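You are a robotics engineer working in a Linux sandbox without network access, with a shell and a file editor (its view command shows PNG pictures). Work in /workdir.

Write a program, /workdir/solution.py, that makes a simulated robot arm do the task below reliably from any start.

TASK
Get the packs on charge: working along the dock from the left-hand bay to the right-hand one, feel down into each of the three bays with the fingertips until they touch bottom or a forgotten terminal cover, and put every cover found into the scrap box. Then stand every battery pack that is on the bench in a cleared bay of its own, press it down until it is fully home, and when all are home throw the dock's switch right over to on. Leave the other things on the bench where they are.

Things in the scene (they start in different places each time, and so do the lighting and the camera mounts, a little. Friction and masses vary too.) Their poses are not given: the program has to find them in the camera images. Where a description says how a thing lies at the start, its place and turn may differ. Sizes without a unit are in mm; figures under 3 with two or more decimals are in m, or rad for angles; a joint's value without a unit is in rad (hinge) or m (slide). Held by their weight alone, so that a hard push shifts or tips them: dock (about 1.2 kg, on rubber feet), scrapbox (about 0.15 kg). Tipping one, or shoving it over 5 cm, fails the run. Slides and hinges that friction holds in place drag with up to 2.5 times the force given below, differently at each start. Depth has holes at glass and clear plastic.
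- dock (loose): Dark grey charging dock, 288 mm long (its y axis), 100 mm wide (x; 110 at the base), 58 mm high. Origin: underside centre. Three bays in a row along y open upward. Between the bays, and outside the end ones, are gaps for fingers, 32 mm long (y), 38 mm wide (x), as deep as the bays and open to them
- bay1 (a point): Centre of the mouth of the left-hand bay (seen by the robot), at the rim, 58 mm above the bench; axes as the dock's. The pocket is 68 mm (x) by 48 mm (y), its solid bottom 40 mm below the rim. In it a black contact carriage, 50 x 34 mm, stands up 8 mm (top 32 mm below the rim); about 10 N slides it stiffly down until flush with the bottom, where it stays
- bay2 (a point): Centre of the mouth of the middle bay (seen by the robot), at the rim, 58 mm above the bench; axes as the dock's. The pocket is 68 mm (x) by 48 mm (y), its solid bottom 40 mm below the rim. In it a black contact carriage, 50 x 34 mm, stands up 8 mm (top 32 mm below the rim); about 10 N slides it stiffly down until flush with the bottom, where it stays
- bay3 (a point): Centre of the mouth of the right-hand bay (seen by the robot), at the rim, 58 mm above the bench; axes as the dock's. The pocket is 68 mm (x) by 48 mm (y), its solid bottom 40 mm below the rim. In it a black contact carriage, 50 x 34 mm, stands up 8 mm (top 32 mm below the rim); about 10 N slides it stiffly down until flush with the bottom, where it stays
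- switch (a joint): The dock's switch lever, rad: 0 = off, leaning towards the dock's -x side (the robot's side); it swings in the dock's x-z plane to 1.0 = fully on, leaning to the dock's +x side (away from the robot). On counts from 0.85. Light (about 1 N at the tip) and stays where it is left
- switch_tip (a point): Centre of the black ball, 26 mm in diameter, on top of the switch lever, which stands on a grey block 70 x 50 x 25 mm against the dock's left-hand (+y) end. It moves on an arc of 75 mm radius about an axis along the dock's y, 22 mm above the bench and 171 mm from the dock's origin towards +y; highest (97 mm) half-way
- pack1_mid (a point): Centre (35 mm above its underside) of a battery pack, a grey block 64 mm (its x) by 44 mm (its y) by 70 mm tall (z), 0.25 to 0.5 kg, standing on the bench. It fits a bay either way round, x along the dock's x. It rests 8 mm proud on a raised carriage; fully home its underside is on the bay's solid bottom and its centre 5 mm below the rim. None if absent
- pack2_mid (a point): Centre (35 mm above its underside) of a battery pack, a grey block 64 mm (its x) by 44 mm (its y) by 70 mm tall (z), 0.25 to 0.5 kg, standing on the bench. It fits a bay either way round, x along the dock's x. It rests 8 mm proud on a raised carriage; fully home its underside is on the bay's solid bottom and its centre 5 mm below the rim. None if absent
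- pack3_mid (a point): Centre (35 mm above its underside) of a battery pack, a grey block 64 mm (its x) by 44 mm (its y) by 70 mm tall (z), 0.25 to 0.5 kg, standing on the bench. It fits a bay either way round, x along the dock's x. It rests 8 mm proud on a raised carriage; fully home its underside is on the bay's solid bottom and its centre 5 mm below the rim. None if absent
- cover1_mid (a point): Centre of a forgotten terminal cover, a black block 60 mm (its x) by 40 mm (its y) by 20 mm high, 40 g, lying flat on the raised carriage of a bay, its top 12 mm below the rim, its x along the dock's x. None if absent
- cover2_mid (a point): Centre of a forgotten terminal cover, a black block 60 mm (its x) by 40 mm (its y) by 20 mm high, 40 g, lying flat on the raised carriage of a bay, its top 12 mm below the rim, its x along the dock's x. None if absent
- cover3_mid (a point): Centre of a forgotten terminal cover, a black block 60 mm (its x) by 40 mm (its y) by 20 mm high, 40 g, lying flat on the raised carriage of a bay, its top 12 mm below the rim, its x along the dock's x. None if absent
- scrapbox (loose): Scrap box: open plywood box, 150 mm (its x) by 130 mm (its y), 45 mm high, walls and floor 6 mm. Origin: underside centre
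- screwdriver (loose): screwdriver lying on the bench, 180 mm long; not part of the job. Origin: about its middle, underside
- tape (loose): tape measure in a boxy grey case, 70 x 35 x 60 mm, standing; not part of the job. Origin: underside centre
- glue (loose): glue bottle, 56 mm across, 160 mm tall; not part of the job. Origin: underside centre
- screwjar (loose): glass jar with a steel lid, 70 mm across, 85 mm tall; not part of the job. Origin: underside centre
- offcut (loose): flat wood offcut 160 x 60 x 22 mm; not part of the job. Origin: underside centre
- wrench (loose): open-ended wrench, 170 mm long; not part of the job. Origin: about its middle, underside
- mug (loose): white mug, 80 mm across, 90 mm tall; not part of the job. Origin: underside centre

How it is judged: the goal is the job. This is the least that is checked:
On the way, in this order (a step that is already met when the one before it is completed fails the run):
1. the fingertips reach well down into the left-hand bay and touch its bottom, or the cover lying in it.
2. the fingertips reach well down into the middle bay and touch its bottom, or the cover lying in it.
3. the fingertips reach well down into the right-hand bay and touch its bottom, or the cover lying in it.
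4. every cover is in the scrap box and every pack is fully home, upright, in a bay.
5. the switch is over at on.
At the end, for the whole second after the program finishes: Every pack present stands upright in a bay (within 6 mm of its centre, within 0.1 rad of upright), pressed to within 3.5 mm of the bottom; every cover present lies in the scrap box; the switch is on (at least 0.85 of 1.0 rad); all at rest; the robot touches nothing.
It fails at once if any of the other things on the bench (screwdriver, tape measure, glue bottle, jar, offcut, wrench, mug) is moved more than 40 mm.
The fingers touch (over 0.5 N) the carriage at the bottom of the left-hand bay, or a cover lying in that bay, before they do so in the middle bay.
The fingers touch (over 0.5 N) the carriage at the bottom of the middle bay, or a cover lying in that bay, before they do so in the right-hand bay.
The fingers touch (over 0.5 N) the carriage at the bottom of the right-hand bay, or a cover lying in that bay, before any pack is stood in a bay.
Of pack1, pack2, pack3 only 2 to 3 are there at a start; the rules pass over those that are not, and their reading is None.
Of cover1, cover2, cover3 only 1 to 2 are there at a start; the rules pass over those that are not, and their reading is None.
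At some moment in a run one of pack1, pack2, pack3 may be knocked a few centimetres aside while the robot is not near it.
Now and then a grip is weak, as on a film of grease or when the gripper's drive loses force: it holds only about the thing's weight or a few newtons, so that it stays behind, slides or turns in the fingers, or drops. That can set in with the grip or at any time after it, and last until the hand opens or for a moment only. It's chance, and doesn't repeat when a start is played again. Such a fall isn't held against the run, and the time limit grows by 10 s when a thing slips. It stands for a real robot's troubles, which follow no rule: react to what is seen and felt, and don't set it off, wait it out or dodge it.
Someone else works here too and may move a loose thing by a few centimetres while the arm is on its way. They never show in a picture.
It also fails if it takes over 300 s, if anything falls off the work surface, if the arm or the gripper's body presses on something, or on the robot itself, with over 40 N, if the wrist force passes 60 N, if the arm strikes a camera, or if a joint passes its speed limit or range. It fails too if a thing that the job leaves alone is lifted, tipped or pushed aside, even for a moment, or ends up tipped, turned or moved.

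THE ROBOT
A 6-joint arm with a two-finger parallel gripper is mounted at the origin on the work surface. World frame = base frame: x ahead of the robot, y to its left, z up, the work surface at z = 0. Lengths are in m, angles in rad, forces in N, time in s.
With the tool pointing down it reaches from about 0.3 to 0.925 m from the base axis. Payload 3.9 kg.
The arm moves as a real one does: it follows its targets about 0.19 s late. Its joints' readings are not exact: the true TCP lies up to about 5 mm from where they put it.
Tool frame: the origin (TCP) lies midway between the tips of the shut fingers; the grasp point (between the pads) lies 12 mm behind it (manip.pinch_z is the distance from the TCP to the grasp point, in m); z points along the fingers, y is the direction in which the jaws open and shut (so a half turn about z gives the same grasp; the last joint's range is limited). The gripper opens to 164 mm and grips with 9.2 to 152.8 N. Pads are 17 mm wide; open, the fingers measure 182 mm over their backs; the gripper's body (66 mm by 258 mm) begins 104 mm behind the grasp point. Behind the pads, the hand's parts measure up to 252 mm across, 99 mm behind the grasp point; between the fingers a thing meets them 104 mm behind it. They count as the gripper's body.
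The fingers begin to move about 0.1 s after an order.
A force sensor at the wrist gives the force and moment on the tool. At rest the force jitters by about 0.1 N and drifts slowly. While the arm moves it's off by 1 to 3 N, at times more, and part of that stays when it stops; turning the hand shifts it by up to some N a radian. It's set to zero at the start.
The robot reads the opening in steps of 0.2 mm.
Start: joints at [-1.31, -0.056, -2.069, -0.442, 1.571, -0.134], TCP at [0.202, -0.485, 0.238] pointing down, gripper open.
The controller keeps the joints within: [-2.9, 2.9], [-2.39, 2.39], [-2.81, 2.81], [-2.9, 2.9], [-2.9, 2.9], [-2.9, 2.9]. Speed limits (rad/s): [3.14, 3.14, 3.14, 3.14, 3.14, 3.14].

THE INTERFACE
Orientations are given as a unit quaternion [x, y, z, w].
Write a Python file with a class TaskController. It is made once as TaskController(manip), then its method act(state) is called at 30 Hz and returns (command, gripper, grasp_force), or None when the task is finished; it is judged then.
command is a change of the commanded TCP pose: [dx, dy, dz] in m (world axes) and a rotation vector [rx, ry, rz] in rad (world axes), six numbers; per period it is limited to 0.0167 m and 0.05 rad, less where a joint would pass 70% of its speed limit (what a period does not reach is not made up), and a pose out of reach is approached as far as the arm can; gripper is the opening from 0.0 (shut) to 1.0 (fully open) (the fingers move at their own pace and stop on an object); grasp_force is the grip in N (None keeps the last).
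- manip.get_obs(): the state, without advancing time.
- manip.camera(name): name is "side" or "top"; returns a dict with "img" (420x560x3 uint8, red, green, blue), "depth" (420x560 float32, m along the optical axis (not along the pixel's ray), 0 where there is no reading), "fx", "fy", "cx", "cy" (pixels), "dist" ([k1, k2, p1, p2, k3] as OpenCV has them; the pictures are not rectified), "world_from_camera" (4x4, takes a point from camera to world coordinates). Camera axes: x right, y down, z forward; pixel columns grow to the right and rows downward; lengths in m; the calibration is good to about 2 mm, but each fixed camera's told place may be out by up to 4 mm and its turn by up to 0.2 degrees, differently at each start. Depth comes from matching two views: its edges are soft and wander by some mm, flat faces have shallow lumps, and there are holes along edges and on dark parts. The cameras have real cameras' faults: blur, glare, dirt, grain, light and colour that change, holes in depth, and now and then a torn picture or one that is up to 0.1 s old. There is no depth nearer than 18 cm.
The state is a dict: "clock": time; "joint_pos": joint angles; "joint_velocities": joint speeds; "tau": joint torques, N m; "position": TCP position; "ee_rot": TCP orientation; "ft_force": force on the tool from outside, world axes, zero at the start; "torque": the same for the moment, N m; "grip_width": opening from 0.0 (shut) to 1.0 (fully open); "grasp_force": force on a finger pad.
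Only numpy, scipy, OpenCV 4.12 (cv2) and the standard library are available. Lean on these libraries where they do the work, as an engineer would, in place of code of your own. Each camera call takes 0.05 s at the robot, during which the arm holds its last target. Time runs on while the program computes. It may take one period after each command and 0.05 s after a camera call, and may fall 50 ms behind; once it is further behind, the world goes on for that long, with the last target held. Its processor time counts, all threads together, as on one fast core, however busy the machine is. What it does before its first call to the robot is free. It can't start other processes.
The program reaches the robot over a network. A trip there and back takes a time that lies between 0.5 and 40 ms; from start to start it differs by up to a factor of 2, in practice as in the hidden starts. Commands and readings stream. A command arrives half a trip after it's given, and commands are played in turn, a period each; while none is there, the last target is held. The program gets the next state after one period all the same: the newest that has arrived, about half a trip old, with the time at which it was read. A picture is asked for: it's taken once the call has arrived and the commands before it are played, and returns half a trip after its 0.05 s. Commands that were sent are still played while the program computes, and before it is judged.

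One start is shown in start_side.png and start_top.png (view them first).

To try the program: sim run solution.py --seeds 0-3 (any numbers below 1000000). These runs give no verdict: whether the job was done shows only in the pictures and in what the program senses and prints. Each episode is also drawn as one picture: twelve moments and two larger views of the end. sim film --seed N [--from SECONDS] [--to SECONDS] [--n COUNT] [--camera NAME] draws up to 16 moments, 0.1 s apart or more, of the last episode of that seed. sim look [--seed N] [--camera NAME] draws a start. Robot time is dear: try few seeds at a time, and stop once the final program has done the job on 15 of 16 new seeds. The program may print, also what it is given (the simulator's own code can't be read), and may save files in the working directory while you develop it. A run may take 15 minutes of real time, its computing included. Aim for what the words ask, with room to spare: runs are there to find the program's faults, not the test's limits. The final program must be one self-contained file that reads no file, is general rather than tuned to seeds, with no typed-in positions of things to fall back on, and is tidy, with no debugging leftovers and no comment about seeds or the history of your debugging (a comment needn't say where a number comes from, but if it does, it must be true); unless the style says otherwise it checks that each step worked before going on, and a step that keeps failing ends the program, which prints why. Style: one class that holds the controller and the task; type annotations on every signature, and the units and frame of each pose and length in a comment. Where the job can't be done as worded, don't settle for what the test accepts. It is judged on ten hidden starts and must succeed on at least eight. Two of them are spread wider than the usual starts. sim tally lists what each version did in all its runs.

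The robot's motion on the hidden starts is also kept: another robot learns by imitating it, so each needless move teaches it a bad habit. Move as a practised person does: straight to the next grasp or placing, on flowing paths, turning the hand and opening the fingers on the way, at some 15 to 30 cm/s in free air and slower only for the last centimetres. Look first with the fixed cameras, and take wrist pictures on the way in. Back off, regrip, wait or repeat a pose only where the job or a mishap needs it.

View /workdir/start_side.png

View /workdir/start_top.png

```bash
cd /workdir; ls -la; sim --help; sim run --help; sim look --help; sim film --help; python -V; nproc; python -c "import matplotlib; print('mpl')"
```

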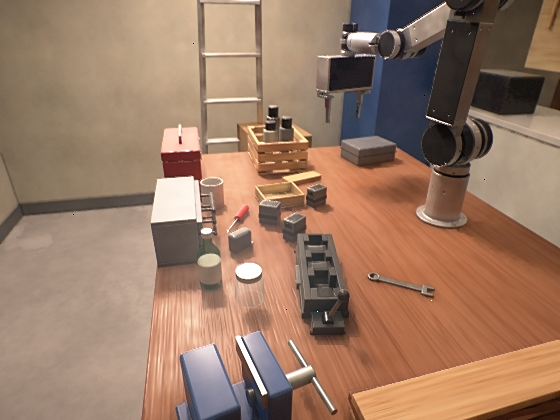

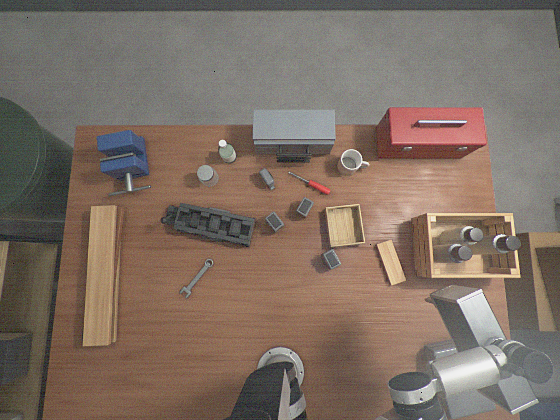

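```text
total 796
drwxr-xr-x  3 agent agent   4096 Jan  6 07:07 .
drwxr-xr-x 23 root  root    4096 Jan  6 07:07 ..
drwxr-xr-x  2 agent agent   4096 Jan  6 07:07 pics
-rw-r--r--  1 agent agent 320303 Jan  1  1970 start_side.png
-rw-r--r--  1 agent agent 477046 Jan  1  1970 start_top.png
usage: sim [-h] {run,look,film,tally} ...

positional arguments:
  {run,look,film,tally}

options:
  -h, --help            show this help message and exit
usage: sim run [-h] [--seeds SEEDS] [--film] program

positional arguments:
  program

options:
  -h, --help     show this help message and exit
  --seeds SEEDS
  --film
usage: sim look [-h] [--seed SEED] [--camera CAMERA]

options:
  -h, --help       show this help message and exit
  --seed SEED
  --camera CAMERA
usage: sim film [-h] [--seed SEED] [--from START] [--to STOP] [--n N]
                [--camera CAMERA]

options:
  -h, --help       show this help message and exit
  --seed SEED
  --from START
  --to STOP
  --n N
  --camera CAMERA
Python 3.13.15
4
Traceback (most recent call last):
  File "<string>", line 1, in <module>
    import matplotlib; print('mpl')
    ^^^^^^^^^^^^^^^^^
ModuleNotFoundError: No module named 'matplotlib'
```

```bash
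cd /workdir; mkdir -p data; cat > grab.py <<'E'
import numpy as np, pickle, time, os
class TaskController:
    def __init__(s, manip):
        s.m=manip
        print([a for a in dir(manip) if not a.startswith('_')], manip.pinch_z)
    def act(s, st):
        d={'st':st,'top':[],'side':[]}
        for i in range(5):
            for c in ('top','side'):
                d[c].append(s.m.camera(c))
        n=len(os.listdir('data'))
        pickle.dump(d,open('data/g%d_%d.pkl'%(n,os.getpid()),'wb'))
        print(st, s.m.get_obs()['clock'])
        return None
E
sim run grab.py --seeds 0-0; ls data pics
```

```text
seed 0: ran (1.97 s)
  peaks (forces smoothed over 0.04 s; joint_speed as a share of its limit): {'wrist_N': 0.03, 'joint_speed': 0.0}
  printed:
    ['MotionError', 'camera', 'get_obs', 'pinch_z'] 0.0115
    {'clock': 0.0, 'joint_pos': array([-1.31020202, -0.05597909, -2.06896055, -0.44137513,  1.57079988,
           -0.134205  ]), 'joint_velocities': array([ 4.66957705e-04, -3.53657154e-04, -1.08788203e-03, -3.11267432e-05,
           -7.41900718e-04, -3.72147214e-06]), 'tau': array([ 1.50841786e-02, -2.66924172e+01,  3.31640087e+01, -7.79945072e+00,
           -3.26434396e-03,  7.39463539e-03]), 'position': array([ 0.20187282, -0.48446951,  0.23820474]), 'ee_rot': array([ 8.32052495e-01, -5.54696748e-01, -3.02716268e-04, -2.69053921e-04]), 'ft_force': array([0., 0., 0.]), 'torque': array([-2.89823793e-05, -4.07791336e-04,  2.46677220e-04]), 'grasp_force': 0.0, 'grip_width': 0.9994392295501645} 0.6667
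1 run
data:
g0_862.pkl

pics:
```

```bash
cd /workdir; sim run grab.py --seeds 1-15 | grep seed; ls -t data pics; cat > v.py <<'E'
import pickle,glob,numpy as np,cv2
def load(i): return pickle.load(open(sorted(glob.glob('data/g%d_*'%i))[0],'rb'))
if __name__=='__main__':
  np.set_printoptions(precision=4,suppress=True)
  for i in (0,1):
    d=load(i)
    for c in ('top','side'):
        print({k:v for k,v in d[c][0].items() if k not in('img','depth')})
  ims=[cv2.resize(load(i)['top'][0]['img'][90:330,60:500,::-1],None,fx=1.1,fy=1.1) for i in range(16)]
  cv2.imwrite('pics/all.png',np.vstack([np.hstack(ims[k:k+4]) for k in range(0,16,4)]))
E
python v.py
```

View /workdir/pics/all.png

```text
seed 1: ran (2.02 s)
seed 2: ran (1.95 s)
seed 3: ran (1.97 s)
seed 4: ran (2.05 s)
seed 5: ran (1.96 s)
seed 6: ran (2.01 s)
seed 7: ran (2.07 s)
seed 8: ran (2.02 s)
seed 9: ran (1.95 s)
seed 10: ran (1.94 s)
seed 11: ran (1.95 s)
seed 12: ran (1.96 s)
seed 13: ran (2.04 s)
seed 14: ran (1.97 s)
seed 15: ran (1.95 s)
data:
g15_7676.pkl
g14_7673.pkl
g13_7621.pkl
g12_5569.pkl
g11_5572.pkl
g10_5566.pkl
g9_5563.pkl
g8_3516.pkl
g7_3513.pkl
g6_3510.pkl
g5_3507.pkl
g4_1404.pkl
g3_1400.pkl
g2_1402.pkl
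g1_1401.pkl
g0_862.pkl

pics:
{'fx': 320.4075, 'fy': 320.45125, 'cx': 281.24125000000004, 'cy': 205.66750000000002, 'dist': array([-0.033 ,  0.0374,  0.0003, -0.0001, -0.013 ]), 'world_from_camera': array([[-0.0059, -0.9878,  0.1556,  0.403 ],
       [-1.    ,  0.0055, -0.0029,  0.0006],
       [ 0.002 , -0.1556, -0.9878,  1.2092],
       [ 0.    ,  0.    ,  0.    ,  1.    ]])}
{'fx': 377.475, 'fy': 377.06666666666666, 'cx': 287.94083333333333, 'cy': 210.02499999999998, 'dist': array([-0.0546,  0.0641,  0.0003, -0.    , -0.0207]), 'world_from_camera': array([[-0.9754,  0.0864, -0.2029,  0.8163],
       [ 0.2199,  0.4516, -0.8647,  0.9881],
       [ 0.017 , -0.888 , -0.4595,  0.6078],
       [ 0.    ,  0.    ,  0.    ,  1.    ]])}
{'fx': 320.4075, 'fy': 320.45125, 'cx': 281.24125000000004, 'cy': 205.66750000000002, 'dist': array([-0.033 ,  0.0374,  0.0003, -0.0001, -0.013 ]), 'world_from_camera': array([[ 0.0232, -0.9913,  0.1295,  0.4109],
       [-0.9997, -0.0219,  0.0112,  0.0114],
       [-0.0083, -0.1297, -0.9915,  1.2363],
       [ 0.    ,  0.    ,  0.    ,  1.    ]])}
{'fx': 377.475, 'fy': 377.06666666666666, 'cx': 287.94083333333333, 'cy': 210.02499999999998, 'dist': array([-0.0546,  0.0641,  0.0003, -0.    , -0.0207]), 'world_from_camera': array([[-0.9763,  0.0884, -0.1976,  0.7958],
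       [ 0.2163,  0.4301, -0.8765,  1.01  ],
       [ 0.0075, -0.8984, -0.4391,  0.6075],
       [ 0.    ,  0.    ,  0.    ,  1.    ]])}
```

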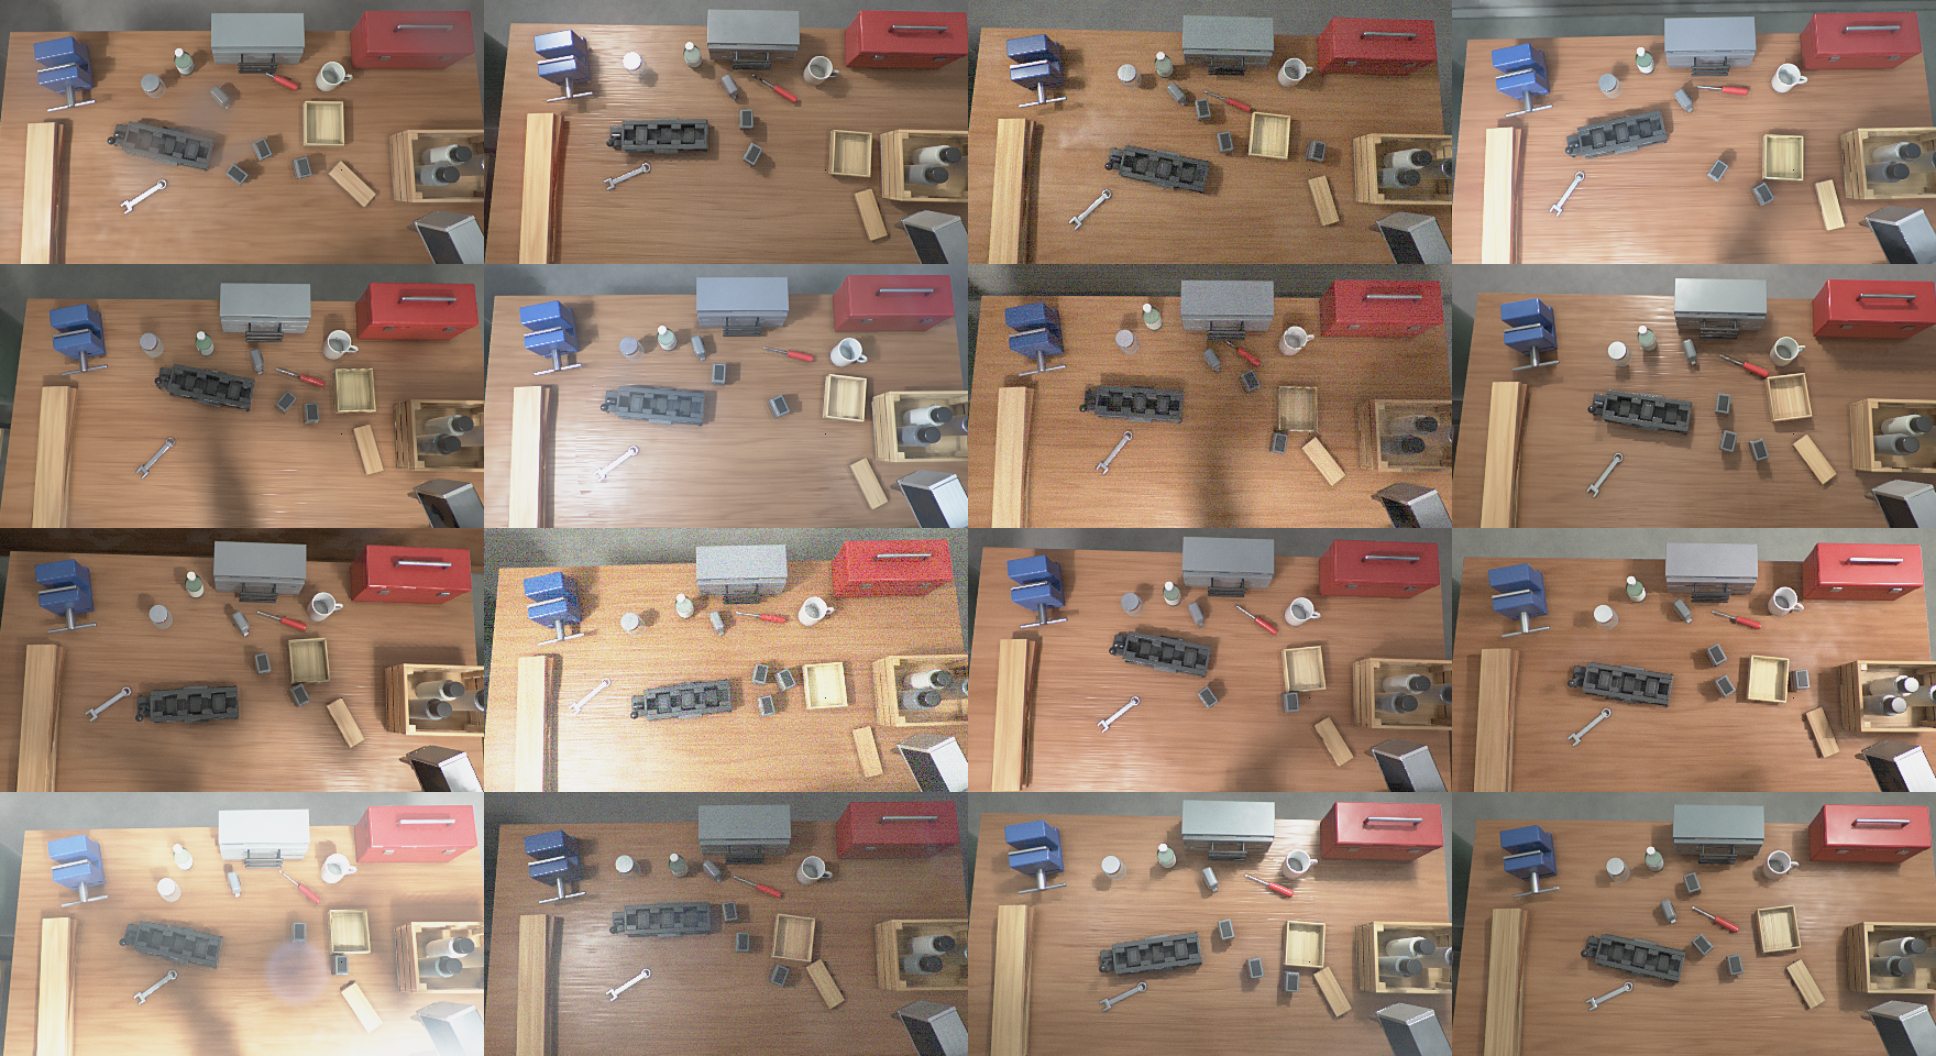

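```bash
cd /workdir; cat > v2.py <<'E'
from v import *
import sys
def cloud(c):
    K=np.array([[c['fx'],0,c['cx']],[0,c['fy'],c['cy']],[0,0,1]])
    u,v=np.meshgrid(np.arange(560.),np.arange(420.))
    r=cv2.undistortPoints(np.stack([u,v],-1).reshape(-1,1,2),K,c['dist']).reshape(420,560,2)
    d=c['depth']; P=np.dstack([r*d[...,None],d]); T=c['world_from_camera']
    return P@T[:3,:3].T+T[:3,3]
def col(z,d):
    im=cv2.applyColorMap(np.clip((z+.01)/.11*255,0,255).astype('u1'),cv2.COLORMAP_TURBO); im[d==0]=0; return im
if __name__=='__main__':
  i=int(sys.argv[1]); d=load(i); rows=[]
  for cam,sl in(('top',np.s_[150:290,140:400]),('side',np.s_[180:350,190:400])):
    c=d[cam][0]; P=cloud(c)
    D=np.stack([x['depth'] for x in d[cam]]); D[D==0]=np.nan; m=np.nan_to_num(np.nanmedian(D,0))
    print(cam,'temporal sd',np.nanmedian(np.nanstd(D,0)[sl]))
    c2=dict(c,depth=m); P2=cloud(c2)
    img=np.mean([x['img'] for x in d[cam]],0).astype('u1')
    ims=[c['img'][...,::-1],img[...,::-1],col(P[...,2],c['depth']),col(P2[...,2],m)]
    ims=[cv2.resize(x[sl],None,fx=900/x[sl].shape[1],fy=900/x[sl].shape[1],interpolation=cv2.INTER_NEAREST) for x in ims]
    cv2.imwrite('pics/%s.png'%cam,np.vstack([np.hstack(ims[:2]),np.hstack(ims[2:])]))
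E
python v2.py 0 2>/dev/null
```

View /workdir/pics/top.png

View /workdir/pics/side.png

```text
top temporal sd 0.002094836
side temporal sd 0.0019138565
```

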